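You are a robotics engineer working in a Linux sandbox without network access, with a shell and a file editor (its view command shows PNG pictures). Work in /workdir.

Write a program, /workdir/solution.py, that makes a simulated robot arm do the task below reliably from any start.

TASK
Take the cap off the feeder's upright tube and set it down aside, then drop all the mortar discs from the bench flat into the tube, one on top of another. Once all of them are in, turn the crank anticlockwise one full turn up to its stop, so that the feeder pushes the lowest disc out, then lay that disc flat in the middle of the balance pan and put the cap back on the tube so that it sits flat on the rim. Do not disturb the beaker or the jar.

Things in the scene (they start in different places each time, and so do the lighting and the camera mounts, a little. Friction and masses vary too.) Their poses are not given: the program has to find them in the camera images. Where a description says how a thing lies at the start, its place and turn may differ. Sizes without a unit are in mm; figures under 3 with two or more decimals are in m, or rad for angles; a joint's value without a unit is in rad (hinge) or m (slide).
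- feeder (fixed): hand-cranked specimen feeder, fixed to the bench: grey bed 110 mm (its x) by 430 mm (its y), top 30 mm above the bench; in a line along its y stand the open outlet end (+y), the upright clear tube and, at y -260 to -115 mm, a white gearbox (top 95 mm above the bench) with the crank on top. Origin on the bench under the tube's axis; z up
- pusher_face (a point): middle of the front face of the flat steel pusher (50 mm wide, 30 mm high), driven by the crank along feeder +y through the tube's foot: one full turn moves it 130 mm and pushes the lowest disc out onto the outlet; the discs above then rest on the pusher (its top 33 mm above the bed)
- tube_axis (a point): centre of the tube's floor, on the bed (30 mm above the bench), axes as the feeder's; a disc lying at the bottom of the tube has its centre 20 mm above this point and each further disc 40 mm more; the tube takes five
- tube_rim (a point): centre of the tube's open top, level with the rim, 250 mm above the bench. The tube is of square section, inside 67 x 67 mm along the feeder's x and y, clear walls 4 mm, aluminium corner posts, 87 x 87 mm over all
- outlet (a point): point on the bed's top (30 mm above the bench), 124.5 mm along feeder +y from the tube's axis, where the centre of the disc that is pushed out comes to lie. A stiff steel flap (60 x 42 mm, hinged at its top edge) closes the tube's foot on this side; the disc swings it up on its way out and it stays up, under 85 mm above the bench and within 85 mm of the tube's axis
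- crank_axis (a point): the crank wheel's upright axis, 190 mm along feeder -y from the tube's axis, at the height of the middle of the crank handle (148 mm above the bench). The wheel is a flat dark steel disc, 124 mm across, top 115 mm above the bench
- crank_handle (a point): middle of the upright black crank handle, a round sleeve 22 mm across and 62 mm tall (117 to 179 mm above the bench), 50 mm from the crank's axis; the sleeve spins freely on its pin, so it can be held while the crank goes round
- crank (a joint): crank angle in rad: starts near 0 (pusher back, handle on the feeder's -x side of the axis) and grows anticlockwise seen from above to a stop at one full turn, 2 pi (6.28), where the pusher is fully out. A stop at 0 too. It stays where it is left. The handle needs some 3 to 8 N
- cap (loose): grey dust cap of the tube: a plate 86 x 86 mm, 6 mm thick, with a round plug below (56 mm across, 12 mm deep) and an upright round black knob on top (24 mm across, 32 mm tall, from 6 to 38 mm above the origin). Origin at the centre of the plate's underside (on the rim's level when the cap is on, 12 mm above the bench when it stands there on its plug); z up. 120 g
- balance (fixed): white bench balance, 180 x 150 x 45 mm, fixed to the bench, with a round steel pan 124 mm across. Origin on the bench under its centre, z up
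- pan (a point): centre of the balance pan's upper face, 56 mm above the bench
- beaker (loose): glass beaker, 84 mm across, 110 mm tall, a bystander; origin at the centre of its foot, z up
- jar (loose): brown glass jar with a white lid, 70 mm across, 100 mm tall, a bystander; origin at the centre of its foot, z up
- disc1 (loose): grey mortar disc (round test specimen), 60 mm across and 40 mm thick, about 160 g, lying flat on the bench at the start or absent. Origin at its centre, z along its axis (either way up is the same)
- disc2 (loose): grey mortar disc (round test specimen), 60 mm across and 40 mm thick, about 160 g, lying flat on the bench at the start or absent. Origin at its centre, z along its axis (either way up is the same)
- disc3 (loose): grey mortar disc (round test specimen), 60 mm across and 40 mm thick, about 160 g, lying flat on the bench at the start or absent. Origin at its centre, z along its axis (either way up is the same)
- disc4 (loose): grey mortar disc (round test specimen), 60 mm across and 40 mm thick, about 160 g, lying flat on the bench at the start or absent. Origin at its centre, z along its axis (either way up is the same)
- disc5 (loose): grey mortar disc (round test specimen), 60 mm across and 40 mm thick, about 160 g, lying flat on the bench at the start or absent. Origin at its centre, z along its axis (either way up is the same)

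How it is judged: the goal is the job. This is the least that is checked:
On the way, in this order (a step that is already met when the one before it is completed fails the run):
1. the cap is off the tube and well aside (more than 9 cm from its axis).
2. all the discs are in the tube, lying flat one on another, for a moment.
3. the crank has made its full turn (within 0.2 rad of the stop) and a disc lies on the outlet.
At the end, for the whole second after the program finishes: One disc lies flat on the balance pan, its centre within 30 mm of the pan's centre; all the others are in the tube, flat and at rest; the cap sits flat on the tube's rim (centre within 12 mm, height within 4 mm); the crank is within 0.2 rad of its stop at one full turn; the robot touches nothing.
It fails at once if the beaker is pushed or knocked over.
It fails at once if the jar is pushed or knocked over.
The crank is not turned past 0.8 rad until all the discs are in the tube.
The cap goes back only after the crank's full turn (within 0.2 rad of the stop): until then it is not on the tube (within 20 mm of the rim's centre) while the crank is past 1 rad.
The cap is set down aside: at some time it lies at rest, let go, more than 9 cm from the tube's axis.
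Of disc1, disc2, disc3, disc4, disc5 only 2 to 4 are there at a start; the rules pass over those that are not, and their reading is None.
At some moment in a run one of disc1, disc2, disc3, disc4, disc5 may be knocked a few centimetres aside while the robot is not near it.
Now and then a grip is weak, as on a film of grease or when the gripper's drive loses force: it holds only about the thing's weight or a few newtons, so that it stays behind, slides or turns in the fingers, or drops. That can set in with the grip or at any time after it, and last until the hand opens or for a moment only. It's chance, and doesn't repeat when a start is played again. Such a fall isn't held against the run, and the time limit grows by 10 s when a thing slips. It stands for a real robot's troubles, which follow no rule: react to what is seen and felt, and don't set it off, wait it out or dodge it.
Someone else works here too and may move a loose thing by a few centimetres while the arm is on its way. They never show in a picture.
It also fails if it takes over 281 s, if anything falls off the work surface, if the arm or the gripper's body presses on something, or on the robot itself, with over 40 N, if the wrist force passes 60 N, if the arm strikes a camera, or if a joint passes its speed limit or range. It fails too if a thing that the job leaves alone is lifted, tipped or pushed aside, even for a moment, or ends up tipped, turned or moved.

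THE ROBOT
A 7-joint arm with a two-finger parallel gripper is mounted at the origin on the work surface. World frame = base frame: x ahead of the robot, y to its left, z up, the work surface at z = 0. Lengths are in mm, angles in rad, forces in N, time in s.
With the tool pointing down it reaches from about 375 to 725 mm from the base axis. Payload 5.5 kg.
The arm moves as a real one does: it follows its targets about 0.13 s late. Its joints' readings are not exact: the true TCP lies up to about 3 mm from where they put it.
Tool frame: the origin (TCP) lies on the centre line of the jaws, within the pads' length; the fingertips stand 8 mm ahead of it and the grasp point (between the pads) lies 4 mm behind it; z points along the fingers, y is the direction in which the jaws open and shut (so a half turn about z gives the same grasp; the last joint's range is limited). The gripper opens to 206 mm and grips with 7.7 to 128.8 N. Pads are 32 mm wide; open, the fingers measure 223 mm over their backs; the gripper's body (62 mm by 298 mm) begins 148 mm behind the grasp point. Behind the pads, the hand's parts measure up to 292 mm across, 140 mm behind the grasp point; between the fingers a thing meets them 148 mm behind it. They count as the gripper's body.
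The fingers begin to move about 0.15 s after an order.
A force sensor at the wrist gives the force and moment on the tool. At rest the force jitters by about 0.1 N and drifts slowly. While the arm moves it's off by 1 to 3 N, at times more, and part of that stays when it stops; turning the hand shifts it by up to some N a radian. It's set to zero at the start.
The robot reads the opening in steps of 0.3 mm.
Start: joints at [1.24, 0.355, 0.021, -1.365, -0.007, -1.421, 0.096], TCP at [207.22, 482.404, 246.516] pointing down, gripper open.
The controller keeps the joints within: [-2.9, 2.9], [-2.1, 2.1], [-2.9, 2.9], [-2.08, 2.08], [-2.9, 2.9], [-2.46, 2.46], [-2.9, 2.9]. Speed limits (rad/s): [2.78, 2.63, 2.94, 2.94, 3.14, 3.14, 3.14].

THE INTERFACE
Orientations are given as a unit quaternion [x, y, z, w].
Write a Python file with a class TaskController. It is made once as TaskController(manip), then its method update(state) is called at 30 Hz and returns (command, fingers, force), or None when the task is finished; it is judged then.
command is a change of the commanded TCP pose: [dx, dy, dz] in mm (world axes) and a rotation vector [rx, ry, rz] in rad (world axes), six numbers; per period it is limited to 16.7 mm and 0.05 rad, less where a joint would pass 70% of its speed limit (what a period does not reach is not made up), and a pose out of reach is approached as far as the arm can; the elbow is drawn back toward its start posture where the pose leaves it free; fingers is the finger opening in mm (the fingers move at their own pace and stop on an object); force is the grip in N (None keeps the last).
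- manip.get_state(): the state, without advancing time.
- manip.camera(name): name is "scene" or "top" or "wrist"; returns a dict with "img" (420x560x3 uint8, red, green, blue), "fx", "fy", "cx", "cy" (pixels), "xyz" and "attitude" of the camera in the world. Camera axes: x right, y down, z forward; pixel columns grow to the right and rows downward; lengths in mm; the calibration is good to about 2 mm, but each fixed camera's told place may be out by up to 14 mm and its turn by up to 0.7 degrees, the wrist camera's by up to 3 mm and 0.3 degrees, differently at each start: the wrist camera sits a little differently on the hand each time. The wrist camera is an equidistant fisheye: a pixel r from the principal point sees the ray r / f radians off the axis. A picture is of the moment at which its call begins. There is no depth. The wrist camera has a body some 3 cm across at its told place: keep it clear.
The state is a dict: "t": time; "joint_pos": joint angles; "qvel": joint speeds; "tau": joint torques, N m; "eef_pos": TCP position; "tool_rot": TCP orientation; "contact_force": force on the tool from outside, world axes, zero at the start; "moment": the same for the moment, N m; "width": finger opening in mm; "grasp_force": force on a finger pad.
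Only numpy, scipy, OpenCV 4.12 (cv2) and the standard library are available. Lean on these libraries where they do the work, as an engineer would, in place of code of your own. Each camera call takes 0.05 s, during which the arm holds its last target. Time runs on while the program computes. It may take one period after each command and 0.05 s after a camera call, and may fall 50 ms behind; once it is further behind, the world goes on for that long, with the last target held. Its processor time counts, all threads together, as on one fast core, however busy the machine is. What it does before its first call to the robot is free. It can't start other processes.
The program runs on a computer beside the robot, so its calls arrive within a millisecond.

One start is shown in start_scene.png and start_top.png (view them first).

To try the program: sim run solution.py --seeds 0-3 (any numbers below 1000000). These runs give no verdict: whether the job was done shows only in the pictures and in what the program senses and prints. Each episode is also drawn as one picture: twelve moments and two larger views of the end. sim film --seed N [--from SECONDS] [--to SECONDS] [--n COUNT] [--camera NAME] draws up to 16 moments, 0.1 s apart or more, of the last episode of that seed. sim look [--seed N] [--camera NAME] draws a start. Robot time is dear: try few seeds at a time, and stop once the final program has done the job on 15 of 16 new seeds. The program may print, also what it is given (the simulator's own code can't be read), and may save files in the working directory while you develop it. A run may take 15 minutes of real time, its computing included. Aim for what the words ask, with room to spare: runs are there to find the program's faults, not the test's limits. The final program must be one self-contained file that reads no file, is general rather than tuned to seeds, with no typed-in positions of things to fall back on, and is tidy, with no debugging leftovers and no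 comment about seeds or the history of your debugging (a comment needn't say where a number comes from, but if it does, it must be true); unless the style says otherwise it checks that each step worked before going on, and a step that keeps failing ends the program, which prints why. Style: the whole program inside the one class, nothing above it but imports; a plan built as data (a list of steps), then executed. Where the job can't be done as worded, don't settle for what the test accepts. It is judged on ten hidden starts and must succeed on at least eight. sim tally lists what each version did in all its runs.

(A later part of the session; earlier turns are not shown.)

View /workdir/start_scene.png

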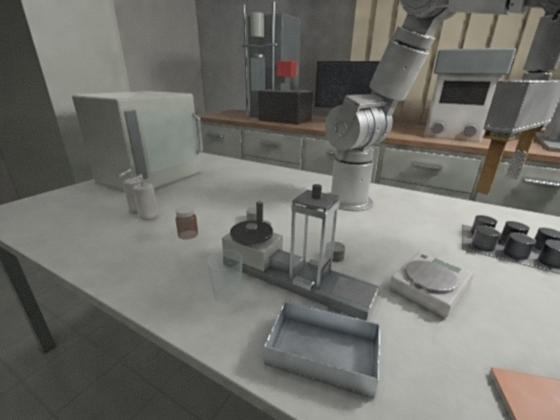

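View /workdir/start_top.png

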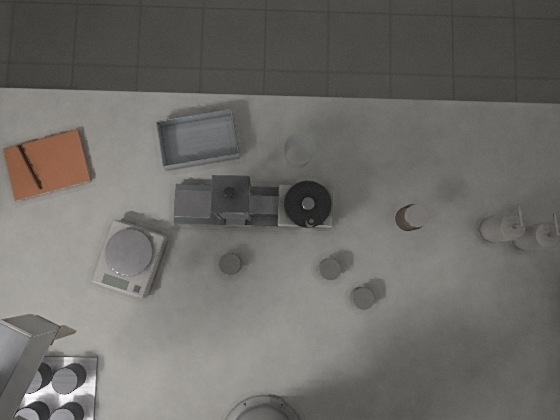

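```bash
cd /workdir; cat > solution.py <<'E'
import itertools
from collections import namedtuple

import cv2
import numpy as np
from scipy.ndimage import map_coordinates, maximum_filter
from scipy.optimize import least_squares
from scipy.spatial import cKDTree
from scipy.spatial.transform import Rotation


class TaskController:
    """Loads the specimen feeder, cranks one disc out, weighs it and closes the tube again.

    The top camera gives the layout; the wrist camera measures each thing by fitting its outline
    just before it is gripped, and again in the hand. Whatever takes time is a generator that
    yields one command per period. Lengths are in mm, angles in rad, forces in N.
    """

    Pose = namedtuple("Pose", "pos rot")
    Step = namedtuple("Step", "name action check tries check_first", defaults=(4, False))
    View = namedtuple("View", "image eye axes focal centre fisheye")

    class Setback(Exception):
        """A try at a step went wrong."""

    PERIOD = 1 / 30
    UP = np.array([0.0, 0.0, 1.0])
    DOWN = Rotation.from_euler("x", np.pi)

    # The things.
    DISC_RADIUS, DISC_THICKNESS = 30.0, 40.0
    BED_Z, RIM_Z, WHEEL_Z, HANDLE_TOP_Z, BALANCE_Z, PAN_Z = 30.0, 250.0, 115.0, 179.0, 45.0, 56.0
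    CRANK_Y, OUTLET_Y, CRANK_RADIUS = -190.0, 124.5, 50.0
    PLUG_DEPTH, KNOB_WIDTH, HANDLE_WIDTH = 12.0, 24.0, 22.0

    # The arm and how it is used.
    NEAR_REACH, FAR_REACH = 375.0, 725.0
    WORK_CENTRE, WORK_HALF = np.array([480.0, 0.0]), (330.0, 600.0)
    HIGH_Z = 320.0                      # fingertips clear the capped tube, a held thing the rim
    SPEED, TURN_SPEED, TOUCH_SPEED, CRANK_SPEED = 340.0, 1.2, 7.0, 40.0
    GRIP_FORCE, CRANK_GRIP_FORCE = 18.0, 15.0   # light: a held thing gives way before the stiff arm
    TOUCH_FORCE, STOP_FORCE, FORCE_LIMIT = 3.5, 16.0, 38.0
    DISC_GRIP_Z, CAP_GRIP_Z, HANDLE_GRIP_Z = 10.0, 23.0, 150.0
    MAX_LEAN = 0.95

    def __init__(self, manip):
        self.manip = manip
        self.state = manip.get_state()
        self.target = self.hand()
        self.opening, self.grip_force = self.state["width"], self.GRIP_FORCE
        self.start_pose = self.target
        self.held = None                # "disc", "cap" or "handle"
        self.held_width = 0.0
        self.in_hand = None             # pose of the held thing in the tool frame
        self.jaw_line = 0.0             # tool y at which the wrist camera sees a gripped thing
        self.tube = self.wheel = self.feeder_yaw = self.pan = self.balance = self.cap = None
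        self.discs = []                 # poses of the discs outside the tube
        self.stacked = 0
        self.crank_angle = 0.0
        self.clutter = np.zeros((0, 2))
        self.script = self.run()

    def update(self, state):
        self.state = state
        command = next(self.script, None)
        return None if command is None else (command, self.opening, self.grip_force)

    # ------------------------------------------------------------------ the plan

    def run(self):
        if (yield from self.execute([self.Step("find the things", self.survey, None, 3)])):
            if (yield from self.execute(self.build_plan())):
                print("The job is done.")

    def build_plan(self):
        step = self.Step
        return [
            step("set the cap aside", self.set_cap_aside, self.cap_is_aside),
            step("measure the open tube", self.look_into_tube, None, 3),
            *[step(f"load disc {n}", self.load_disc, lambda n=n: self.tube_holds(n), 5)
              for n in range(1, len(self.discs) + 1)],
            step("load any disc left over", self.load_disc, self.bench_is_clear, 4, True),
            step("turn the crank", self.turn_crank, self.crank_is_at_stop, 5),
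            step("lay the disc on the pan", self.weigh_disc, self.disc_is_on_pan, 5),
            step("put the cap back", self.put_cap_back, self.cap_is_on, 5),
            step("keep the disc on the pan", self.weigh_disc, self.disc_is_on_pan, 2, True),
            step("withdraw", self.withdraw, None, 1),
        ]

    def execute(self, plan):
        """Tries each step until its check passes; False if a step runs out of tries."""
        for step in plan:
            if step.check_first and not (yield from self.attempt(step.check)):
                continue
            for _ in range(step.tries):
                trouble = yield from self.attempt(step.action)
                if step.check:
                    finding = yield from self.attempt(step.check)
                    trouble = finding and "; ".join(filter(None, (trouble, finding)))
                if not trouble:
                    break
                print(f"{self.state['t']:.0f} s, {step.name}: {trouble}")
            else:
                print(f"Giving up: could not {step.name} ({trouble}).")
                return False
        return True

    def attempt(self, routine):
        """Runs an action or a check; returns what went wrong, with the hand empty, or None."""
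        try:
            yield from routine()
        except self.Setback as setback:
            yield from self.free_hand()
            return str(setback)
        return None

    def require(self, condition, complaint):
        if not condition:
            raise self.Setback(complaint)

    # ------------------------------------------------------------------ actions

    def survey(self):
        """Lays out the bench from the top camera, then ties that to the wrist camera."""
        yield from self.move(self.start_pose)
        top = self.view("top")
        self.find_feeder(top)
        self.find_balance(top)
        self.discs = self.find_flat_discs(top)
        self.clutter = self.find_clutter(top)

        self.opening = 200.0
        yield from self.move(self.Pose(np.r_[self.target.pos[:2], self.HIGH_Z], self.target.rot))
        yield from self.camera_over((self.tube + self.wheel) / 2, self.HIGH_Z + 20)
        view = self.view()
        wheel = self.find_wheel(view, 50)
        shift = wheel - self.wheel
        self.wheel, self.pan, self.clutter = wheel, self.pan + shift, self.clutter + shift
        self.balance = self.shifted(self.balance, shift)
        self.discs = [self.shifted(disc, shift) for disc in self.discs]
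        self.cap = self.find_cap(view, self.tube + shift, 25, [self.RIM_Z])
        self.require(self.cap, "no cap on the tube")
        self.set_tube(self.cap.pos[:2])
        yield from self.scan_bench()
        self.require(self.discs, "no discs on the bench")

    def set_cap_aside(self):
        yield from self.pick_cap()
        yield from self.lay_aside()

    def look_into_tube(self):
        """Measures the rim, and the number of discs from the apparent size of the top one."""
        self.opening = 120.0
        yield from self.camera_over(self.tube, self.HIGH_Z - 20)
        view = self.view()
        rim = self.locate(view, self.rim_outline, self.upright(self.tube, self.RIM_Z), 12,
                          spread=(5, 5, 5, 0, 0, 0.03))
        self.require(rim, "the tube's rim is not seen")
        self.set_tube(rim.pos[:2])
        levels = [self.upright(self.tube, self.BED_Z + self.DISC_THICKNESS * (n + 0.5))
                  for n in range(5)]
        scores = [self.match(view, self.disc_outline, level, 6, 0.75)[0] for level in levels]
        count = int(np.argmax([score for score, _ in scores]))
        top = self.fit(view, self.disc_outline, scores[count][1], (5, 5, 30, 0, 0, 0))
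        if scores[count][0] < 0.45 or not top:
            self.stacked = 0
        else:
            self.require(abs(top.pos[2] - levels[count].pos[2]) < 14, "a disc is stuck in the tube")
            self.stacked = count + 1

    def load_disc(self):
        """Holds a disc by its upper half, lowers the other half into the tube and lets go."""
        yield from self.pick_disc()
        over_tube = self.upright(self.tube, self.HIGH_Z - 10 - self.DISC_GRIP_Z)
        yield from self.travel(self.hand_for(over_tube))
        yield from self.measure_in_hand()
        self.require(self.tilt(self.in_hand.rot * self.DOWN) < 0.09, "the disc is askew in the hand")
        hand = self.hand_for(over_tube, level=True)
        yield from self.move(self.at_height(hand, self.RIM_Z + 26 + self.in_hand.pos[2]), 100)
        yield from self.settle(0.6)
        self.require(not (yield from self.feel_down(self.RIM_Z + 14, 14)), "the disc met the rim")
        yield from self.let_go()
        yield from self.rise(self.HIGH_Z - 20)

    def turn_crank(self):
        """Takes the handle round from where it stands, and feels for the stop at the end."""
        self.opening = 60.0
        yield from self.look_at_crank()
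        angle = self.crank_angle
        yield from self.travel(self.at_height(self.hand_on_crank(angle), self.HANDLE_TOP_Z + 20))
        yield from self.move(self.hand_on_crank(angle), 120)
        yield from self.settle()
        rest = yield from self.resting_force()
        yield from self.grip("handle", self.HANDLE_WIDTH, self.CRANK_GRIP_FORCE)
        speed = 0.0
        while angle < 2 * np.pi + 0.15:
            to_go = (2 * np.pi - 0.12 - angle) * self.CRANK_RADIUS
            speed = min(speed + 3, self.CRANK_SPEED, max(2.5 * to_go, self.TOUCH_SPEED))
            angle += speed * self.PERIOD / self.CRANK_RADIUS
            self.crank_angle = angle
            yield from self.tick(self.hand_on_crank(angle))
            heading = self.feeder_yaw + angle
            resistance = (self.state["contact_force"] - rest) @ [-np.sin(heading), np.cos(heading), 0]
            if to_go < 0 and resistance > self.STOP_FORCE:
                break
        self.opening = 60.0
        self.held = None
        yield from self.tick(self.hand_on_crank(angle - 0.04))
        yield from self.let_go()
        yield from self.rise(self.HANDLE_TOP_Z + 40)

    def weigh_disc(self):
        yield from self.look_at_pan()
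        yield from self.pick_disc(self.feeder_yaw + np.pi / 2)
        on_pan = self.upright(self.pan, self.PAN_Z + self.DISC_THICKNESS / 2, self.yaw_of_hand())
        yield from self.travel(self.hand_for(self.raised(on_pan, 30)))
        yield from self.measure_in_hand()
        self.require(self.tilt(self.in_hand.rot * self.DOWN) < 0.2, "the disc is askew in the hand")
        yield from self.set_down(on_pan)

    def put_cap_back(self):
        yield from self.pick_cap()
        seated = self.upright(self.tube, self.RIM_Z)
        yield from self.travel(self.hand_for(self.raised(seated, 40)))
        yield from self.measure_in_hand()
        self.require(self.tilt(self.in_hand.rot * self.DOWN) < 0.12, "the cap is askew in the hand")
        yield from self.set_down(seated)

    def withdraw(self):
        yield from self.rise(self.HIGH_Z)
        yield from self.settle()

    # ------------------------------------------------------------------ checks

    def cap_is_aside(self):
        yield from self.look_for_cap()
        self.require(np.linalg.norm(self.cap.pos[:2] - self.tube) > 150
                     and self.cap.pos[2] < self.PLUG_DEPTH + 8 and self.tilt(self.cap.rot) < 0.15,
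                     "the cap is not standing aside")

    def tube_holds(self, count):
        yield from self.look_into_tube()
        if self.stacked >= count:
            self.forget_disc_near(self.tube, 60)
        self.require(self.stacked >= count, f"the tube holds {self.stacked} discs, not {count}")

    def bench_is_clear(self):
        self.discs = []
        yield from self.scan_bench()
        self.require(not self.discs, "a disc is still on the bench")

    def crank_is_at_stop(self):
        yield from self.look_at_crank()
        self.require(self.crank_angle > 2 * np.pi - 0.08, f"the crank is at {self.crank_angle:.2f} rad")
        outlet = self.on_feeder(0, self.OUTLET_Y)
        self.opening = 120.0
        yield from self.camera_over(outlet, self.HIGH_Z - 20)
        disc = self.find_disc(self.view(), outlet, 40)
        self.require(disc, "no disc on the outlet")
        self.discs = [disc]

    def disc_is_on_pan(self):
        yield from self.look_at_pan()
        disc = self.find_disc(self.view(), self.pan, 45)
        self.require(disc, "no disc on the pan")
        self.discs = [disc]
        self.require(np.linalg.norm(disc.pos[:2] - self.pan) < 12 and self.tilt(disc.rot) < 0.15,
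                     "the disc is not flat in the middle of the pan")

    def cap_is_on(self):
        yield from self.look_for_cap()
        self.require(np.linalg.norm(self.cap.pos[:2] - self.tube) < 8
                     and abs(self.cap.pos[2] - self.RIM_Z) < 8 and self.tilt(self.cap.rot) < 0.07,
                     "the cap is not seated on the rim")

    # ------------------------------------------------------------------ looking

    def camera_over(self, place, height):
        """Brings the wrist camera straight over a place, or as near as the arm reaches."""
        rot = self.pointing_down(self.feeder_yaw)
        hand = self.hand()
        mount = hand.rot.inv().apply(self.view().eye - hand.pos)
        xy = place - rot.apply(mount)[:2]
        xy = xy * np.clip(np.hypot(*xy), self.NEAR_REACH - 45, self.FAR_REACH - 45) / np.hypot(*xy)
        yield from self.travel(self.Pose(np.r_[xy, height], rot))
        yield from self.settle(2.0)

    def scan_bench(self):
        """Adds the discs that the wrist camera sees between the robot and the feeder."""
        self.opening = 200.0
        yield from self.camera_over(self.on_feeder(-120, -50), self.HIGH_Z + 20)
        for disc in self.find_flat_discs(self.view()):
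            self.forget_disc_near(disc.pos[:2], 50)
            self.discs.append(disc)

    def look_at_crank(self):
        near = self.wheel + self.CRANK_RADIUS * self.direction(self.feeder_yaw + np.pi + self.crank_angle)
        yield from self.camera_over((self.wheel + near) / 2, self.HANDLE_TOP_Z + 60)
        view = self.view()
        self.wheel = self.find_wheel(view, 12)
        on_circle = lambda xy: abs(np.linalg.norm(xy - self.wheel) - self.CRANK_RADIUS) < 5
        found = [pose for score, pose in
                 self.match(view, self.handle_outline, self.upright(self.wheel, self.HANDLE_TOP_Z), 60, 0.75)
                 if score > 0.35 and on_circle(pose.pos[:2])]
        handle = found and self.fit(view, self.handle_outline, found[0], (3, 3, 0, 0, 0, 0))
        self.require(handle, "the crank handle is not seen")
        x, y = handle.pos[:2] - self.wheel
        self.crank_angle += self.wrap(np.arctan2(y, x) - self.feeder_yaw - np.pi - self.crank_angle)

    def look_at_pan(self):
        self.opening = 120.0
        yield from self.camera_over(self.pan, 230)
        pan = self.locate(self.view(), self.plate_outline, self.upright(self.pan, self.PAN_Z), 35,
                          spread=(5, 5, 8, 0, 0, 0))
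        self.require(pan, "the pan is not seen")
        self.pan = pan.pos[:2]

    def look_for_cap(self):
        """Finds the cap around where it was last known, else anywhere in the top picture."""
        for guesses in (lambda: [self.cap.pos[:2]], self.changed_places):
            for place in (yield from self.listed(guesses)):
                self.opening = 120.0
                on_tube = np.linalg.norm(place - self.tube) < 150
                yield from self.camera_over(place, self.HIGH_Z + 20 if on_tube else 200)
                heights = [self.PLUG_DEPTH, self.PLUG_DEPTH + self.BED_Z] + [self.RIM_Z] * int(on_tube)
                cap = self.find_cap(self.view(), place, 80, heights)
                if cap:
                    self.cap = cap
                    return
        raise self.Setback("the cap is not seen")

    def listed(self, guesses):
        result = guesses()
        return result if isinstance(result, list) else (yield from result)

    def changed_places(self):
        yield from self.travel(self.start_pose)
        return []

    def look_for_disc(self):
        """Finds the next disc from above; it is left last in the list."""
        while self.discs:
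            place = self.discs.pop().pos[:2]
            self.opening = 120.0
            yield from self.camera_over(place, 220)
            disc = self.find_disc(self.view(), place, 75)
            if disc:
                self.forget_disc_near(disc.pos[:2], 35)
                self.discs.append(disc)
                return
        raise self.Setback("no disc is seen")

    def measure_in_hand(self):
        """Fits the held thing's outline, to learn how it sits between the fingers."""
        yield from self.settle(2.0)
        view, hand = self.view(), self.hand()
        outline = self.disc_outline if self.held == "disc" else self.cap_outline
        expected = self.compose(hand, self.in_hand)
        pitches = [Rotation.from_rotvec(hand.rot.apply([0, pitch, 0])) for pitch in np.arange(-0.6, 0.61, 0.15)]
        options = [self.match(view, outline, self.raised(expected, -drop), 12, 0.75, pitches)[0]
                   for drop in (0, 6, 12)]
        seen = self.fit(view, outline, max(options, key=lambda option: option[0])[1],
                        (5, 5, 8, 0.005, 0.15, 0.05), hand.rot)
        self.require(seen, f"the {self.held} is not seen in the hand")
        self.in_hand = self.Pose(hand.rot.inv().apply(seen.pos - hand.pos), hand.rot.inv() * seen.rot)
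        self.jaw_line = float(np.clip(self.in_hand.pos[1], -5, 5))

    # ------------------------------------------------------------------ handling

    def pick_disc(self, yaw=None):
        yield from self.look_for_disc()
        yield from self.pick("disc", self.feeder_yaw if yaw is None else yaw)

    def pick_cap(self):
        yield from self.look_for_cap()
        yield from self.pick("cap", self.feeder_yaw)

    def pick(self, kind, yaw):
        """Comes down on the cap or the last listed disc, looking again just above it."""
        is_disc = kind == "disc"
        thing = self.discs[-1] if is_disc else self.cap
        width = 2 * self.DISC_RADIUS if is_disc else self.KNOB_WIDTH
        for _ in range(3):
            hand, self.opening = self.choose_grasp(kind, thing, yaw)
            yield from self.travel(self.backed_off(hand, 36))
            yield from self.settle(2.0)
            view = self.view()
            seen = (self.find_disc(view, thing.pos[:2], 50) if is_disc
                    else self.find_cap(view, thing.pos[:2], 50, [thing.pos[2]]))
            self.require(seen, f"the {kind} is not under the hand")
            moved, thing = seen.pos - thing.pos, seen
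            self.remember(kind, thing)
            if np.linalg.norm(moved) < 10:
                break
            yield from self.rise(thing.pos[2] + 110)
        else:
            raise self.Setback(f"the {kind} keeps moving")
        hand = self.Pose(hand.pos + moved, hand.rot)
        yield from self.move(self.backed_off(hand, 30), 80)
        yield from self.move(hand, 80)
        yield from self.settle(1.0)
        yield from self.grip(kind, width, self.GRIP_FORCE)
        self.in_hand = self.Pose(hand.rot.inv().apply(thing.pos - hand.pos), hand.rot.inv() * thing.rot)
        turn = (self.DOWN * self.in_hand.rot).as_euler("ZYX")[0]
        turn = turn if is_disc else np.round(turn / (np.pi / 2)) * np.pi / 2
        self.in_hand = self.Pose(self.in_hand.pos, self.in_hand.rot * Rotation.from_euler("z", -turn))
        yield from self.move(self.raised(hand, 25), 120)

    def choose_grasp(self, kind, thing, yaw):
        """The hand pose and opening with room around the hand and a turn near the given one."""
        is_disc = kind == "disc"
        width, grip_z = (2 * self.DISC_RADIUS, self.DISC_GRIP_Z) if is_disc else (self.KNOB_WIDTH, self.CAP_GRIP_Z)
        turns = np.arange(0, 2 * np.pi, np.pi / 12 if is_disc else np.pi / 2)
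        base = thing.rot
        if is_disc and self.tilt(thing.rot) < 0.05:
            base = Rotation.from_euler("z", yaw)
        rots = [base * Rotation.from_euler("z", turn) * self.DOWN for turn in turns]
        obstacles = self.obstacles(thing)
        bearing = np.arctan2(thing.pos[1], thing.pos[0])
        options = []
        for rot, margin in itertools.product(rots, (28, 14)):
            hand = self.Pose(thing.pos + rot.apply([0, -self.jaw_line, -grip_z]), rot)
            heading = self.angles(rot)[0]
            if abs(self.wrap(heading - bearing)) < 2.3:
                room = self.clearance(hand, width + margin, obstacles)
                options.append((min(room, 12) - 2 * abs(self.wrap(heading - yaw)) + margin / 7, room,
                                hand, width + margin))
        _, room, hand, opening = max(options, key=lambda option: option[0])
        self.require(room > 1, f"no room to grip the {kind}")
        return hand, opening

    def lay_aside(self):
        """Sets the held thing down flat on a free part of the bench."""
        rest_z = self.DISC_THICKNESS / 2 if self.held == "disc" else self.PLUG_DEPTH
        spot = self.upright(self.free_spot(), rest_z)
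        yield from self.travel(self.hand_for(self.raised(spot, 40)))
        yield from self.measure_in_hand()
        yield from self.set_down(spot)

    def set_down(self, goal):
        """Lowers the held thing until it is felt to rest at the goal, and lets go."""
        hand = self.hand_for(goal)
        yield from self.move(self.raised(hand, 22), 120)
        yield from self.settle(1.0)
        yield from self.move(self.raised(hand, 8), 40)
        self.require((yield from self.feel_down(hand.pos[2] - 9, self.TOUCH_SPEED)),
                     f"nothing felt under the {self.held}")
        yield from self.let_go()
        yield from self.rise(hand.pos[2] + 50)

    def free_hand(self):
        """After a setback: puts down what is still held, and comes clear."""
        if self.held in ("disc", "cap"):
            try:
                yield from self.rise(self.target.pos[2] + 30)
                yield from self.lay_aside()
                return
            except self.Setback as setback:
                print(f"While freeing the hand: {setback}")
        yield from self.let_go()
        yield from self.move(self.raised(self.target, 50), 120, guarded=False)

    def grip(self, kind, width, force):
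        self.opening, self.grip_force = 0.0, force
        steady = 0
        for _ in range(60):
            yield from self.tick(self.target)
            steady = steady + 1 if self.state["grasp_force"] > 0.7 * force else 0
            if steady > 4 or self.state["width"] < width - 8:
                break
        self.require(abs(self.state["width"] - width) < 4, f"the fingers missed the {kind}")
        self.held, self.held_width = kind, self.state["width"]

    def let_go(self):
        if self.held in ("disc", "cap"):
            self.remember(self.held, self.compose(self.hand(), self.in_hand))
        self.held = None
        self.opening = max(self.opening, min(self.state["width"] + 24, 200.0))
        for _ in range(45):
            yield from self.tick(self.target, guarded=False)
            if self.state["width"] > self.opening - 6:
                break

    def remember(self, kind, pose):
        if kind == "cap":
            self.cap = pose
        else:
            self.discs[-1] = pose

    def forget_disc_near(self, place, radius):
        self.discs = [disc for disc in self.discs if np.linalg.norm(disc.pos[:2] - place) > radius]

    def hand_for(self, goal, level=False):
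        """The hand pose that puts the held thing at the goal."""
        rot = self.pointing_down(self.angles(goal.rot * self.DOWN)[0]) if level else goal.rot * self.in_hand.rot.inv()
        return self.Pose(goal.pos - rot.apply(self.in_hand.pos), rot)

    def hand_on_crank(self, angle):
        rot = self.pointing_down(self.feeder_yaw)
        xy = self.wheel + self.CRANK_RADIUS * self.direction(self.feeder_yaw + np.pi + angle)
        return self.Pose(np.r_[xy, self.HANDLE_GRIP_Z] - rot.apply([0, self.jaw_line, 0]), rot)

    # ------------------------------------------------------------------ moving

    def tick(self, pose, guarded=True):
        """One period towards a pose, watching the wrist force and the grip."""
        command = np.r_[pose.pos - self.target.pos, (pose.rot * self.target.rot.inv()).as_rotvec()]
        self.target = pose
        yield command
        if not guarded:
            return
        force = np.asarray(self.state["contact_force"])
        if np.linalg.norm(force) > self.FORCE_LIMIT:
            if self.held == "handle":
                self.held, self.opening = None, 60.0
            give = self.hand().pos + 3 * force / np.linalg.norm(force)
            yield from self.tick(self.Pose(give, pose.rot), guarded=False)
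            raise self.Setback("the hand met something")
        if self.held and self.state["width"] < self.held_width - 5:
            kind, self.held = self.held, None
            self.opening = self.held_width + 24
            if kind != "handle":
                self.remember(kind, self.compose(self.hand(), self.in_hand))
            raise self.Setback(f"the {kind} slipped out of the hand")

    def move(self, goal, speed=SPEED, guarded=True):
        """A smooth move, in bearing and radius about the base so that it keeps within reach."""
        polar = lambda p: np.r_[np.arctan2(p.pos[1], p.pos[0]), np.hypot(*p.pos[:2]), p.pos[2], self.angles(p.rot)]
        start, end = polar(self.target), polar(goal)
        span = end - start
        length = np.linalg.norm(span[:3] * [max(start[1], end[1]), 1, 1])
        turn = np.linalg.norm(span[3:])
        if length < 0.05 and turn < 1e-4:
            return
        duration = max(np.pi / 2 * length / speed, np.pi / 2 * turn / self.TURN_SPEED, np.sqrt(length / 300))
        count = int(duration / self.PERIOD) + 1
        for i in range(1, count + 1):
            now = start + span * (1 - np.cos(np.pi * i / count)) / 2
            pose = self.Pose(np.r_[now[1] * self.direction(now[0]), now[2]],
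                             Rotation.from_euler("ZYX", now[3:]) * self.DOWN)
            yield from self.tick(pose, guarded)

    def travel(self, goal):
        """Up, across and down, high enough for the fingers, their load and the hand's body."""
        obstacles = self.obstacles()
        way = np.linspace(self.target.pos[:2], goal.pos[:2], 20)
        bulge = np.linalg.norm(way[0] - way[-1]) ** 2 / (8 * self.NEAR_REACH)
        distance = cKDTree(way).query(obstacles[:, :2])[0] - bulge
        below = 62 if self.held else 25
        height = max(np.max(obstacles[distance < 115, 2] + below, initial=0),
                     np.max(obstacles[distance < 190, 2] - 115, initial=0), goal.pos[2], 110)
        yield from self.rise(height)
        yield from self.move(self.at_height(goal, height))
        if height > goal.pos[2] + 1:
            yield from self.settle(6.0)
        yield from self.move(goal)

    def rise(self, height):
        if height > self.target.pos[2]:
            yield from self.move(self.at_height(self.target, height))

    def settle(self, tolerance=1.0):
        """Waits until the arm has stayed near its target for a few periods."""
        close = 0
        for _ in range(45):
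            yield from self.tick(self.target)
            close = close + 1 if np.linalg.norm(self.state["eef_pos"] - self.target.pos) < tolerance else 0
            if close > 3:
                return
        if np.linalg.norm(self.state["eef_pos"] - self.target.pos) > 5:
            self.target = self.hand()
            raise self.Setback("the arm does not reach its target")

    def resting_force(self):
        samples = []
        for _ in range(4):
            yield from self.tick(self.target)
            samples.append(self.state["contact_force"])
        return np.median(samples, axis=0)

    def feel_down(self, lowest, speed):
        """Creeps down to a height; True, with the pressure taken off, if it touches before."""
        rest = yield from self.resting_force()
        while self.state["eef_pos"][2] > lowest + 1 and self.target.pos[2] > lowest - 3:
            yield from self.tick(self.raised(self.target, -speed * self.PERIOD))
            if self.state["contact_force"][2] - rest[2] > self.TOUCH_FORCE:
                yield from self.tick(self.at_height(self.target, self.state["eef_pos"][2] + 1.5))
                return True
        yield from self.tick(self.at_height(self.target, lowest))
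        return False

    # ------------------------------------------------------------------ the bench as known

    def set_tube(self, place):
        self.tube = place
        x, y = self.tube - self.wheel
        self.feeder_yaw = self.wrap(np.arctan2(y, x) - np.pi / 2)

    def on_feeder(self, x, y):
        return self.tube + x * self.direction(self.feeder_yaw) + y * self.direction(self.feeder_yaw + np.pi / 2)

    def obstacles(self, without=None):
        """Points on top of everything that stands on the bench, except the given or held thing."""
        def slab(pose, xs, ys, z, radius=np.inf):
            grid = np.array(list(itertools.product(*[np.linspace(a, b, int((b - a) / 8) + 2) for a, b in (xs, ys)], [z])))
            return pose.pos + pose.rot.apply(grid[np.hypot(grid[:, 0], grid[:, 1]) <= radius])

        feeder = self.upright(self.tube, 0)
        handle = self.wheel + self.CRANK_RADIUS * self.direction(self.feeder_yaw + np.pi + self.crank_angle)
        parts = [slab(feeder, (-55, 55), (-260, 170), self.BED_Z),
                 slab(feeder, (-55, 55), (-260, -115), 95),
                 slab(feeder, (-30, 30), (35, 85), 85),
                 *[slab(feeder, (-44, 44), (-44, 44), z) for z in (150, self.RIM_Z)],
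                 slab(self.upright(self.wheel, 0), (-62, 62), (-62, 62), self.WHEEL_Z, 63),
                 slab(self.upright(handle, 0), (-11, 11), (-11, 11), self.HANDLE_TOP_Z + 3),
                 slab(self.balance, (-90, 90), (-75, 75), 0),
                 slab(self.upright(self.pan, 0), (-62, 62), (-62, 62), self.PAN_Z, 63),
                 np.c_[self.clutter, np.full(len(self.clutter), 110.0)]]
        for disc in self.discs[:-1] if self.held == "disc" else self.discs:
            if disc is not without:
                parts += [slab(disc, (-30, 30), (-30, 30), z, 32) for z in (-20, 20)]
        if self.cap and self.cap is not without and self.held != "cap":
            parts += [slab(self.cap, (-43, 43), (-43, 43), 6), slab(self.cap, (-12, 12), (-12, 12), 38)]
        return np.vstack(parts)

    def clearance(self, hand, opening, obstacles):
        """Least distance from the obstacles to the hand and the space it comes down through."""
        local = hand.rot.inv().apply(obstacles - hand.pos)
        finger_y = opening / 2 + 5
        # x, y, half length, half width and leading z of the fingers, body, camera and wrist
        blocks = [(0, finger_y, 16, 5, 8), (0, -finger_y, 16, 5, 8), (0, 0, 31, 149, -144),
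                  (55, -22, 35, 22, -228), (0, 0, 70, 70, -280)]
        return min(np.linalg.norm(np.maximum(np.c_[np.abs(local[:, :2] - (x, y)) - (dx, dy), local[:, 2] - z], 0),
                                  axis=1).min() for x, y, dx, dy, z in blocks)

    def free_spot(self):
        """A place within easy reach that is well clear of everything and not far from the tube."""
        spots = np.array([radius * self.direction(bearing) for radius in np.arange(self.NEAR_REACH + 55, 640, 15)
                          for bearing in np.arange(-1.0, 1.0, 0.03)])
        room = cKDTree(self.obstacles()[:, :2]).query(spots)[0]
        best = np.argmax(np.minimum(room, 130) - 0.1 * np.linalg.norm(spots - self.tube, axis=1))
        self.require(room[best] > 70, "no free place on the bench")
        return spots[best]

    # ------------------------------------------------------------------ finding things in pictures

    def find_feeder(self, top):
        """The wheel is the dark one of the large round plates; the cap stands at a known distance."""
        plates = self.match(top, self.plate_outline, self.upright(self.WORK_CENTRE, self.WHEEL_Z), self.WORK_HALF, 2.5)
        wheel = min((pose for score, pose in plates[:6] if score > 0.6), default=None,
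                    key=lambda pose: self.colour(top, pose.pos, 45).mean())
        self.require(wheel, "the crank wheel is not seen")
        self.wheel = wheel.pos[:2]
        options = []
        for yaw in np.arange(-np.pi, np.pi, 0.03):
            tube = self.wheel - self.CRANK_Y * self.direction(yaw + np.pi / 2)
            knob = self.colour(top, np.r_[tube, self.RIM_Z + 38], 8).mean()
            score, pose = self.match(top, self.feeder_outline, self.upright(tube, 0, yaw), 3, 2.5)[0]
            options.append((score - knob / 200, pose.pos[:2]))
        self.set_tube(max(options, key=lambda option: option[0])[1])

    def find_balance(self, top):
        plates = self.match(top, self.plate_outline, self.upright(self.WORK_CENTRE, self.PAN_Z), self.WORK_HALF, 2.5)
        pans = [pose for score, pose in plates if score > 0.45 and np.linalg.norm(pose.pos[:2] - self.wheel) > 120]
        self.require(pans, "the balance is not seen")
        self.pan = pans[0].pos[:2]
        turns = [Rotation.from_euler("z", yaw) for yaw in np.arange(0, np.pi, 0.06)]
        self.balance = self.match(top, lambda eye: self.rectangle(180, 150, 0),
                                  self.upright(self.pan, self.BALANCE_Z), 35, 2.5, turns)[0][1]

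    def find_flat_discs(self, view):
        """All discs that lie flat on the open bench."""
        fixed = cKDTree(self.obstacles_fixed()[:, :2])
        bench = self.colour(view, np.r_[self.WORK_CENTRE, 0], 300)
        discs = []
        top_face = lambda eye: self.ring(self.DISC_RADIUS, 0)
        for score, pose in self.match(view, top_face, self.upright(self.WORK_CENTRE, self.DISC_THICKNESS),
                                      self.WORK_HALF, 2.0)[:25]:
            shade = self.colour(view, pose.pos, 18) / bench
            if (score < 0.42 or not 0.4 < shade.mean() < 0.88 or np.ptp(shade) > 0.08
                    or not self.NEAR_REACH - 100 < np.hypot(*pose.pos[:2]) < self.FAR_REACH
                    or fixed.query(pose.pos[:2])[0] < 20
                    or any(np.linalg.norm(pose.pos[:2] - disc.pos[:2]) < 52 for disc in discs)):
                continue
            score, disc = self.match(view, self.disc_outline, self.raised(pose, -self.DISC_THICKNESS / 2), 6, 1.5)[0]
            if score > 0.5:
                discs.append(disc)
        return discs

    def obstacles_fixed(self):
        discs, clutter = self.discs, self.clutter
        self.discs, self.clutter = [], np.zeros((0, 2))
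        points = self.obstacles()
        self.discs, self.clutter = discs, clutter
        return points

    def find_clutter(self, top):
        """Places where the top picture shows edges that belong to none of the known things."""
        image, grid = self.plan_view(top, np.r_[self.WORK_CENTRE, 50], self.WORK_HALF, 3.0)
        strength = np.linalg.norm(self.edge_field(image), axis=2)
        points = grid[::2, ::2][strength[::2, ::2] > 0.55]
        self.clutter = np.zeros((0, 2))
        return points[cKDTree(self.obstacles()[:, :2]).query(points)[0] > 60]

    def find_wheel(self, view, reach):
        wheel = self.locate(view, self.plate_outline, self.upright(self.wheel, self.WHEEL_Z), reach,
                            spread=(5, 5, 5, 0, 0, 0))
        self.require(wheel, "the crank wheel is not seen")
        return wheel.pos[:2]

    def find_cap(self, view, place, reach, heights):
        turns = [Rotation.from_euler("z", yaw) for yaw in np.arange(-np.pi / 4, np.pi / 4, 0.06)]
        options = []
        for height in heights:
            for _, knob in self.match(view, lambda eye: self.ring(12, 0), self.upright(place, height + 38), reach, 1.0)[:4]:
                if self.colour(view, knob.pos, 7).mean() < 85:
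                    options.append(self.match(view, self.cap_outline, self.raised(knob, -38), 6, 1.0, turns)[0])
        score, cap = max(options, key=lambda option: option[0], default=(0, None))
        seen = score > 0.4 and self.fit(view, self.cap_outline, cap, (5, 5, 8, 0.05, 0.05, 0.1))
        if seen and abs(seen.pos[2] - cap.pos[2]) < 8 and self.tilt(seen.rot) < 0.05:
            return self.fit(view, self.cap_outline, cap, (5, 5, 0, 0, 0, 0.1))
        return seen or None

    def find_disc(self, view, place, reach):
        options = []
        for floor in (0, self.BED_Z, self.PAN_Z):
            for score, pose in self.match(view, self.disc_outline, self.upright(place, floor + 20), reach, 1.0)[:3]:
                if abs(self.floor_at(pose.pos[:2]) - floor) < 1 and np.linalg.norm(pose.pos[:2] - self.tube) > 45:
                    options.append(self.match(view, self.disc_outline, pose, 6, 1.0)[0])
        score, disc = max(options, key=lambda option: option[0], default=(0, None))
        return self.fit(view, self.disc_outline, disc, (5, 5, 0, 0, 0, 0)) if score > 0.45 else None

    def floor_at(self, place):
        if np.linalg.norm(place - self.pan) < 62:
            return self.PAN_Z
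        x, y = Rotation.from_euler("z", -self.feeder_yaw).apply(np.r_[place - self.tube, 0])[:2]
        return self.BED_Z if abs(x) < 55 and -260 < y < 170 else 0.0

    # ------------------------------------------------------------------ outlines
    # An outline is an array of rows (point, tangent) in the thing's own frame. Each is a function
    # of where the camera is in that frame.

    @staticmethod
    def ring(radius, z, count=48):
        a = np.arange(count) * 2 * np.pi / count
        return np.c_[radius * np.cos(a), radius * np.sin(a), np.full(count, z), -np.sin(a), np.cos(a), 0 * a]

    @staticmethod
    def line(start, end, count):
        along = np.subtract(end, start) / np.linalg.norm(np.subtract(end, start))
        return np.c_[np.linspace(start, end, count + 2)[1:-1], np.tile(along, (count, 1))]

    def rectangle(self, length, width, z, count=16):
        corners = [(x * length / 2, y * width / 2, z) for x, y in ((1, 1), (-1, 1), (-1, -1), (1, -1))]
        return np.vstack([self.line(corners[i - 1], corners[i], count) for i in range(4)])

    def plate_outline(self, eye):
        return self.ring(62, 0, 96)

    def handle_outline(self, eye):
        return np.vstack([self.ring(11, 0, 32), self.ring(5.5, 2, 20)])

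    def rim_outline(self, eye):
        return np.vstack([self.rectangle(83, 83, 0, 24), self.rectangle(71, 71, 0, 12)])

    def cap_outline(self, eye):
        return np.vstack([self.rectangle(86, 86, 6), self.ring(12, 38, 32)])

    def feeder_outline(self, eye):
        bed = [self.line((x, -115, self.BED_Z), (x, 170, self.BED_Z), 30) for x in (-55, 55)]
        return np.vstack([*bed, self.line((-55, 170, self.BED_Z), (55, 170, self.BED_Z), 14),
                          self.rectangle(86, 86, self.RIM_Z + 6)])

    def disc_outline(self, eye):
        """The face that looks at the camera, and the edges of the side as far as it shows."""
        radius, half = self.DISC_RADIUS, self.DISC_THICKNESS / 2
        parts = []
        for sign in (1, -1):
            ring = self.ring(radius, sign * half, 64)
            parts.append(ring if sign * eye[2] > half else ring[ring[:, :2] @ eye[:2] / radius > radius + 18])
        across = np.hypot(*eye[:2])
        count = int(13 * across / np.linalg.norm(eye))
        if across > radius and count > 3:
            for sign in (1, -1):
                x, y = radius * self.direction(np.arctan2(eye[1], eye[0]) + sign * np.arccos(radius / across))
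                parts.append(self.line((x, y, -half), (x, y, half), count))
        return np.vstack(parts)

    # ------------------------------------------------------------------ outline matching

    def view(self, name="wrist"):
        camera = self.manip.camera(name)
        return self.View(camera["img"], np.array(camera["xyz"], float),
                         Rotation.from_quat(camera["attitude"]).as_matrix(),
                         np.array([camera["fx"], camera["fy"]]), np.array([camera["cx"], camera["cy"]]),
                         name == "wrist")

    @staticmethod
    def project(view, points):
        ray = (points - view.eye) @ view.axes
        if view.fisheye:
            off_axis = np.hypot(ray[..., 0], ray[..., 1]) + 1e-9
            scale = np.arctan2(off_axis, ray[..., 2]) / off_axis
        else:
            scale = 1 / ray[..., 2]
        return view.centre + view.focal * ray[..., :2] * scale[..., None]

    def plan_view(self, view, centre, half, step):
        """The picture redrawn to scale on a level plane, and the world x, y of its pixels."""
        nx, ny = (np.broadcast_to(half, 2) / step).astype(int)
        grid = centre[:2] + step * np.dstack(np.meshgrid(np.arange(-nx, nx + 1), np.arange(-ny, ny + 1)))
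        pixels = self.project(view, np.dstack([grid, np.full(grid.shape[:2], centre[2])]))
        return cv2.remap(view.image, pixels.astype(np.float32), None, cv2.INTER_LINEAR,
                         borderMode=cv2.BORDER_REPLICATE), grid

    def colour(self, view, centre, half):
        return np.median(self.plan_view(view, centre, half, half / 7)[0].reshape(-1, 3), axis=0)

    @staticmethod
    def edge_field(image):
        """Edge directions as doubled-angle vectors, of length near 1 on any clear edge."""
        smooth = cv2.GaussianBlur(np.log(image.astype(np.float32) + 15), (0, 0), 0.8)
        gx, gy = cv2.Sobel(smooth, -1, 1, 0, scale=1 / 8), cv2.Sobel(smooth, -1, 0, 1, scale=1 / 8)
        xx, yy, xy = (gx * gx).mean(2), (gy * gy).mean(2), (gx * gy).mean(2)
        return np.dstack([xx - yy, 2 * xy]) / (xx + yy + 0.015 ** 2)[..., None]

    @staticmethod
    def placed(outline, pose, eye):
        rows = outline(pose.rot.inv().apply(eye - pose.pos))
        return pose.pos + pose.rot.apply(rows[:, :3]), pose.rot.apply(rows[:, 3:])

    def match(self, view, outline, guess, reach, step, turns=(Rotation.identity(),)):
        """Slides an outline over a level plane about a guess; (score, pose) pairs, best first."""
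        def flatten(points):
            rays = points - view.eye
            return (view.eye + rays * (guess.pos[2] - view.eye[2]) / rays[:, 2:] - guess.pos)[:, :2]

        shapes = []
        for turn in turns:
            points, tangents = self.placed(outline, self.Pose(guess.pos, turn * guess.rot), view.eye)
            flat = flatten(points)
            along = flatten(points + tangents) - flat
            doubled = 2 * np.arctan2(along[:, 1], along[:, 0])
            shapes.append((np.round(flat / step).astype(int), -np.c_[np.cos(doubled), np.sin(doubled)] / len(flat)))
        margin = np.max([np.abs(cells).max(axis=0) for cells, _ in shapes], axis=0) + 2
        image, grid = self.plan_view(view, guess.pos, reach + (margin + 0.01) * step, step)
        field = self.edge_field(image)
        scores = []
        for cells, weights in shapes:
            template = np.zeros((*(2 * margin[::-1] + 1), 2), np.float32)
            np.add.at(template, tuple((cells + margin).T[::-1]), weights)
            scores.append(cv2.matchTemplate(field, template, cv2.TM_CCORR))
        best, which = np.max(scores, axis=0), np.argmax(scores, axis=0)
        peaks = sorted(np.argwhere(best == maximum_filter(best, 7)), key=lambda peak: -best[tuple(peak)])
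        return [(float(best[i, j]), self.Pose(np.r_[grid[i + margin[1], j + margin[0]], guess.pos[2]],
                                              turns[which[i, j]] * guess.rot)) for i, j in peaks[:40]]

    def fit(self, view, outline, guess, spread, frame=Rotation.identity()):
        """Pulls an outline onto the nearest edges; None if too little of it finds an edge.

        spread: how far the guess may be out along and about the frame's axes, 0 for not at all.
        """
        smooth = cv2.GaussianBlur(np.log(view.image.astype(np.float32).mean(2) + 15), (0, 0), 0.6)
        spread = np.array(spread, float)

        def moved(x):
            change = x * spread
            return self.Pose(guess.pos + frame.apply(change[:3]),
                             Rotation.from_rotvec(frame.apply(change[3:])) * guess.rot)

        x = np.zeros(6)
        for band in (3.0, 2.0, 1.5):
            pose = moved(x)
            points, tangents = self.placed(outline, pose, view.eye)
            own = pose.rot.inv().apply(points - pose.pos)
            pixels = self.project(view, points)
            along = self.project(view, points + tangents) - pixels
            normals = along[:, ::-1] * (1, -1) / np.linalg.norm(along, axis=1, keepdims=True)
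            offsets = np.arange(-band - 0.5, band + 0.51, 0.125)
            probes = pixels[:, None] + offsets[:, None] * normals[:, None]
            profile = map_coordinates(smooth, [probes[..., 1], probes[..., 0]], order=3, mode="nearest", prefilter=False)
            slope = np.abs(profile[:, 8:] - profile[:, :-8])
            peak = slope.argmax(axis=1)
            found = (slope.max(axis=1) > 0.015) & (peak > 0) & (peak < slope.shape[1] - 1)
            if found.mean() < 0.35:
                return None
            edges = (pixels + offsets[4 + peak, None] * normals)[found]

            def misfit(x):
                pose = moved(x)
                pixels = self.project(view, pose.pos + pose.rot.apply(own[found]))
                return np.r_[np.sum((pixels - edges) * normals[found], axis=1), 0.5 * x]

            x = least_squares(misfit, x, loss="cauchy", f_scale=0.4, max_nfev=12).x
        return moved(x)

    def locate(self, view, outline, guess, reach, spread):
        score, pose = self.match(view, outline, guess, reach, 1.0)[0]
        return self.fit(view, outline, pose, spread) if score > 0.35 else None

    # ------------------------------------------------------------------ poses

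    def hand(self):
        return self.Pose(np.array(self.state["eef_pos"], float), Rotation.from_quat(self.state["tool_rot"]))

    def yaw_of_hand(self):
        return self.angles(self.target.rot)[0]

    def angles(self, rot):
        """Yaw, pitch and roll of a hand orientation, all zero when it points straight down."""
        return (rot * self.DOWN).as_euler("ZYX")

    def pointing_down(self, yaw):
        return Rotation.from_euler("z", yaw) * self.DOWN

    def upright(self, place, z, yaw=None):
        yaw = (self.feeder_yaw or 0.0) if yaw is None else yaw
        return self.Pose(np.r_[place, z].astype(float), Rotation.from_euler("z", yaw))

    def compose(self, outer, inner):
        return self.Pose(outer.pos + outer.rot.apply(inner.pos), outer.rot * inner.rot)

    def shifted(self, pose, shift):
        return self.Pose(pose.pos + np.r_[shift, 0], pose.rot)

    def raised(self, pose, rise):
        return self.Pose(pose.pos + rise * self.UP, pose.rot)

    def at_height(self, pose, z):
        return self.raised(pose, z - pose.pos[2])

    def backed_off(self, hand, distance):
        return self.Pose(hand.pos - distance * hand.rot.apply(self.UP), hand.rot)

    def tilt(self, rot):
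        return np.arccos(np.clip(abs(rot.apply(self.UP)[2]), 0, 1))

    @staticmethod
    def direction(angle):
        return np.array([np.cos(angle), np.sin(angle)])

    @staticmethod
    def wrap(angle):
        return (angle + np.pi) % (2 * np.pi) - np.pi
E
cat > off.py <<'E'
import numpy as np, cv2, pickle, glob, time
from scipy.spatial.transform import Rotation as R
from solution import TaskController as T
np.set_printoptions(precision=2,suppress=True,linewidth=160)
class M:
    def get_state(s): return dict(eef_pos=np.array([207.,482,246]),tool_rot=[.835,.55,0,0],width=200,t=0)
    def camera(s,n): return s.c
def V(t,c): t.manip.c=c; return t.view(c['name'])
def P(p): return None if not p else np.r_[p.pos,np.degrees(p.rot.as_euler('ZYX'))]
def draw(t,v,outline,pose,im=None,k=3):
    if im is None: im=cv2.resize(v.image[:,:,::-1],None,fx=k,fy=k,interpolation=cv2.INTER_CUBIC)
    if pose:
        for u in t.project(v,t.placed(outline,pose,v.eye)[0]): cv2.circle(im,tuple(np.round((u+.5)*k-.5).astype(int)),1,(0,0,255),-1)
    return im
E
cat > t3.py <<'E'
from off import *
from mont import mont
D,L=pickle.load(open('d/ex2.pkl','rb'))
D1=pickle.load(open(sorted(glob.glob('d/ex1*'))[-1],'rb'))
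I=[]
for i in [0,1,3,4,5,6,7,8,2]:
    t=T(M()); c=dict(D1[0]); c['img']=cv2.imread(f'pics/look_{i}.png' if i else 'start_top.png')[:,:,::-1].copy()
    v=V(t,c); t0=time.process_time(); t.find_feeder(v); t.find_balance(v); t.discs=t.find_flat_discs(v); t.clutter=t.find_clutter(v)
    print(i,t.tube,t.feeder_yaw,P(t.balance),len(t.discs),time.process_time()-t0)
    im=v.image[:,:,::-1].copy(); ob=t.obstacles()
    for u in t.project(v,ob[::3]): cv2.circle(im,tuple(u.round().astype(int)),0,(0,0,255),-1)
    cv2.circle(im,tuple(t.project(v,np.r_[t.free_spot(),0]).astype(int)),20,(0,255,0),1)
    I.append(im)
mont(I,3)
t.wheel=np.array([581.,-115]);t.set_tube(np.array([560.,73]))
for c in D1[3:10]:
    v=V(t,c); print('wheel',end=' ')
    try: print(t.find_wheel(v,50),end=' ')
    except Exception as e: print(e,end=' ')
    print(P(t.find_cap(v,t.tube,25,[250])),[d.pos[:2].round() .tolist() for d in t.find_flat_discs(v)])
print('cap',P(t.find_cap(V(t,D[0]),t.tube,50,[250])),P(t.find_cap(V(t,D[3]),np.array([420,-380.]),50,[12,42])))
for i in (4,5,13,14,23,24):
    v=V(t,D[i]); print('rim',i,P(t.locate(v,t.rim_outline,t.upright(t.tube,250),12,(5,5,5,0,0,.03))))
    if i in (4,14,24):
        sc=[t.match(v,t.disc_outline,t.upright(t.tube,50+40*n),6,.75)[0] for n in range(5)]
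        print([round(s,2) for s,_ in sc],P(t.fit(v,t.disc_outline,max(sc,key=lambda o:o[0])[1],(5,5,30,0,0,0))))
for i in (6,7,16,17): print('disc',P(t.find_disc(V(t,D[i]),D[i]['st']['eef_pos'][:2],50)))
for i in (1,2,8,9,10,11,12,18,19,20,21,22):
    t.state=D[i]['st']; t.manip.c=D[i]; t.held='cap' if i<3 else 'disc'; t.in_hand=t.Pose(np.array([0,0,24. if i<3 else 10]),t.DOWN); t.settle=lambda x:iter(())
    t0=time.process_time();list(t.measure_in_hand()); print(i,P(t.Pose(t.in_hand.pos,t.DOWN*t.in_hand.rot)),time.process_time()-t0)
for i in (26,27,28):
    t.manip.c=D[i]; t.camera_over=lambda *a:iter(()); t.crank_angle=0 if i<28 else 3; list(t.look_at_crank()); print(t.wheel,t.crank_angle)
E
python3 t3.py
```

View /workdir/m.png

```text
0 [607.3  104.75] -0.05228023819471472 [470.   395.    45.   162.02   0.     0.  ] 3 1.709036313
1 [556.81  18.1 ] -0.12687505530073162 [552.5  452.5   45.     9.92   0.     0.  ] 2 1.6929156060000001
3 [571.81 -14.4 ] -0.13025501862937983 [467.5  420.    45.    -4.03   0.     0.  ] 3 1.72166904
4 [554.1   12.46] -0.03520595587503905 [557.5  357.5   45.   173.31   0.     0.  ] 3 1.6985254549999995
5 [574.31   0.6 ] -0.13025501862937983 [485.   407.5   45.    -4.03   0.     0.  ] 4 1.740717642
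6 [602.3  102.25] -0.06558505915046853 [532.5  405.    45.    -3.76   0.     0.  ] 2 1.707715863999999
7 [627.3   82.25] -0.06388400972995756 [485.   365.    45.   161.35   0.     0.  ] 3 1.7510058649999998
8 [611.16 -23.68] -0.12464883225510492 [500.   390.    45.   168.18   0.     0.  ] 2 1.7711121300000006
2 [553.83  91.58] 0.09971724241217261 [472.5  420.    45.   174.16   0.     0.  ] 4 1.7371452659999989
wheel [ 583.66 -117.09] [562.03  73.49 250.     6.7    0.     0.  ] [[466.0, -248.0], [406.0, 188.0], [438.0, 66.0], [418.0, -74.0]]
wheel [ 581.85 -116.12] [560.95  73.17 250.     6.89   0.     0.  ] [[465.0, -246.0], [416.0, -74.0]]
wheel [ 579.28 -115.55] [558.85  71.7  250.     6.54   0.     0.  ] [[466.0, -246.0], [434.0, 64.0], [400.0, 188.0]]
wheel [ 581.17 -114.92] [555.19  67.13 260.44   6.93   0.43   0.  ] [[402.0, 188.0], [466.0, -243.0], [436.0, 67.0], [576.0, -392.0], [414.0, -74.0]]
wheel [ 581.9  -114.07] [558.28  72.98 250.     7.2    0.     0.  ] [[400.0, 188.0], [414.0, -72.0], [466.0, -244.0], [436.0, 66.0]]
wheel [ 582.02 -114.77] [559.    73.58 251.14   6.57  -3.13   0.51] [[578.0, -386.0], [465.0, -244.0], [402.0, 190.0], [438.0, 68.0], [420.0, -70.0]]
wheel the crank wheel is not seen [561.28  67.32 248.45   6.45   0.98  -3.14] [[440.0, 62.0]]
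cap [561.81  73.47 250.     6.31   0.     0.  ] [ 420.83 -377.52   12.      5.86    0.      0.  ]
rim 4 [561.2   73.58 254.01   6.51   0.     0.  ]
[0.41, 0.47, 0.49, 0.42, 0.35] [563.63  74.8  122.17   6.37   0.     0.  ]
rim 5 [564.27  74.55 257.93   6.55   0.     0.  ]
rim 13 [565.36  74.7  258.3    6.74   0.     0.  ]
rim 14 [561.01  73.72 254.25   6.76   0.     0.  ]
[0.85, 0.59, 0.55, 0.47, 0.33] [560.18  79.02  44.88   6.37   0.     0.  ]
rim 23 [565.62  74.57 258.7    6.59   0.     0.  ]
rim 24 [561.02  73.74 252.65   6.89   0.     0.  ]
[0.55, 0.8, 0.58, 0.41, 0.34] [563.25  76.97  84.57   6.37   0.     0.  ]
disc [417.14 -72.37  20.     6.37   0.     0.  ]
disc [417.56 -72.18  20.     6.37   0.     0.  ]
disc [404.49 189.69  20.     6.37   0.     0.  ]
disc [404.51 189.95  20.     6.37   0.     0.  ]
1 [ 1.82 -2.1  23.63  0.37  0.25 -0.39] 0.17059279199999722
2 [-0.4  -2.14 25.21  0.89  2.75 -0.12] 0.17080515500000004
8 [ 0.46 -1.68 19.87 -0.02 -0.24  1.26] 0.12525583100000048
9 [ 1.   -1.79 16.04 -0.37 -0.47  0.09] 0.12387135599999866
10 [ 1.05 -1.71 15.8   0.03 -0.53  0.07] 0.12792516900000095
11 [ 0.93 -1.68 16.19  0.02 -0.63  0.03] 0.12250044299999985
12 [ 0.88 -1.81 15.41  0.04 -0.62  0.08] 0.12745694299999855
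18 [ 0.78 -1.46 18.29  0.05 -0.98  0.09] 0.12603351899999993
19 [ 0.89 -1.85 15.67 -0.13 -0.72  0.03] 0.12331507300000055
20 [ 1.   -1.9  15.22 -0.07 -1.28  0.02] 0.1273471690000001
21 [ 1.11 -1.77 14.77  0.07 -1.06  0.08] 0.12309283299999763
22 [ 1.11 -1.81 14.41  0.05 -0.94  0.06] 0.12135662800000091
[ 580.52 -115.83] 0.039605956452195556
[ 581.03 -115.52] 0.034531814681151296
[ 580.19 -116.19] 3.1056737243027763
```

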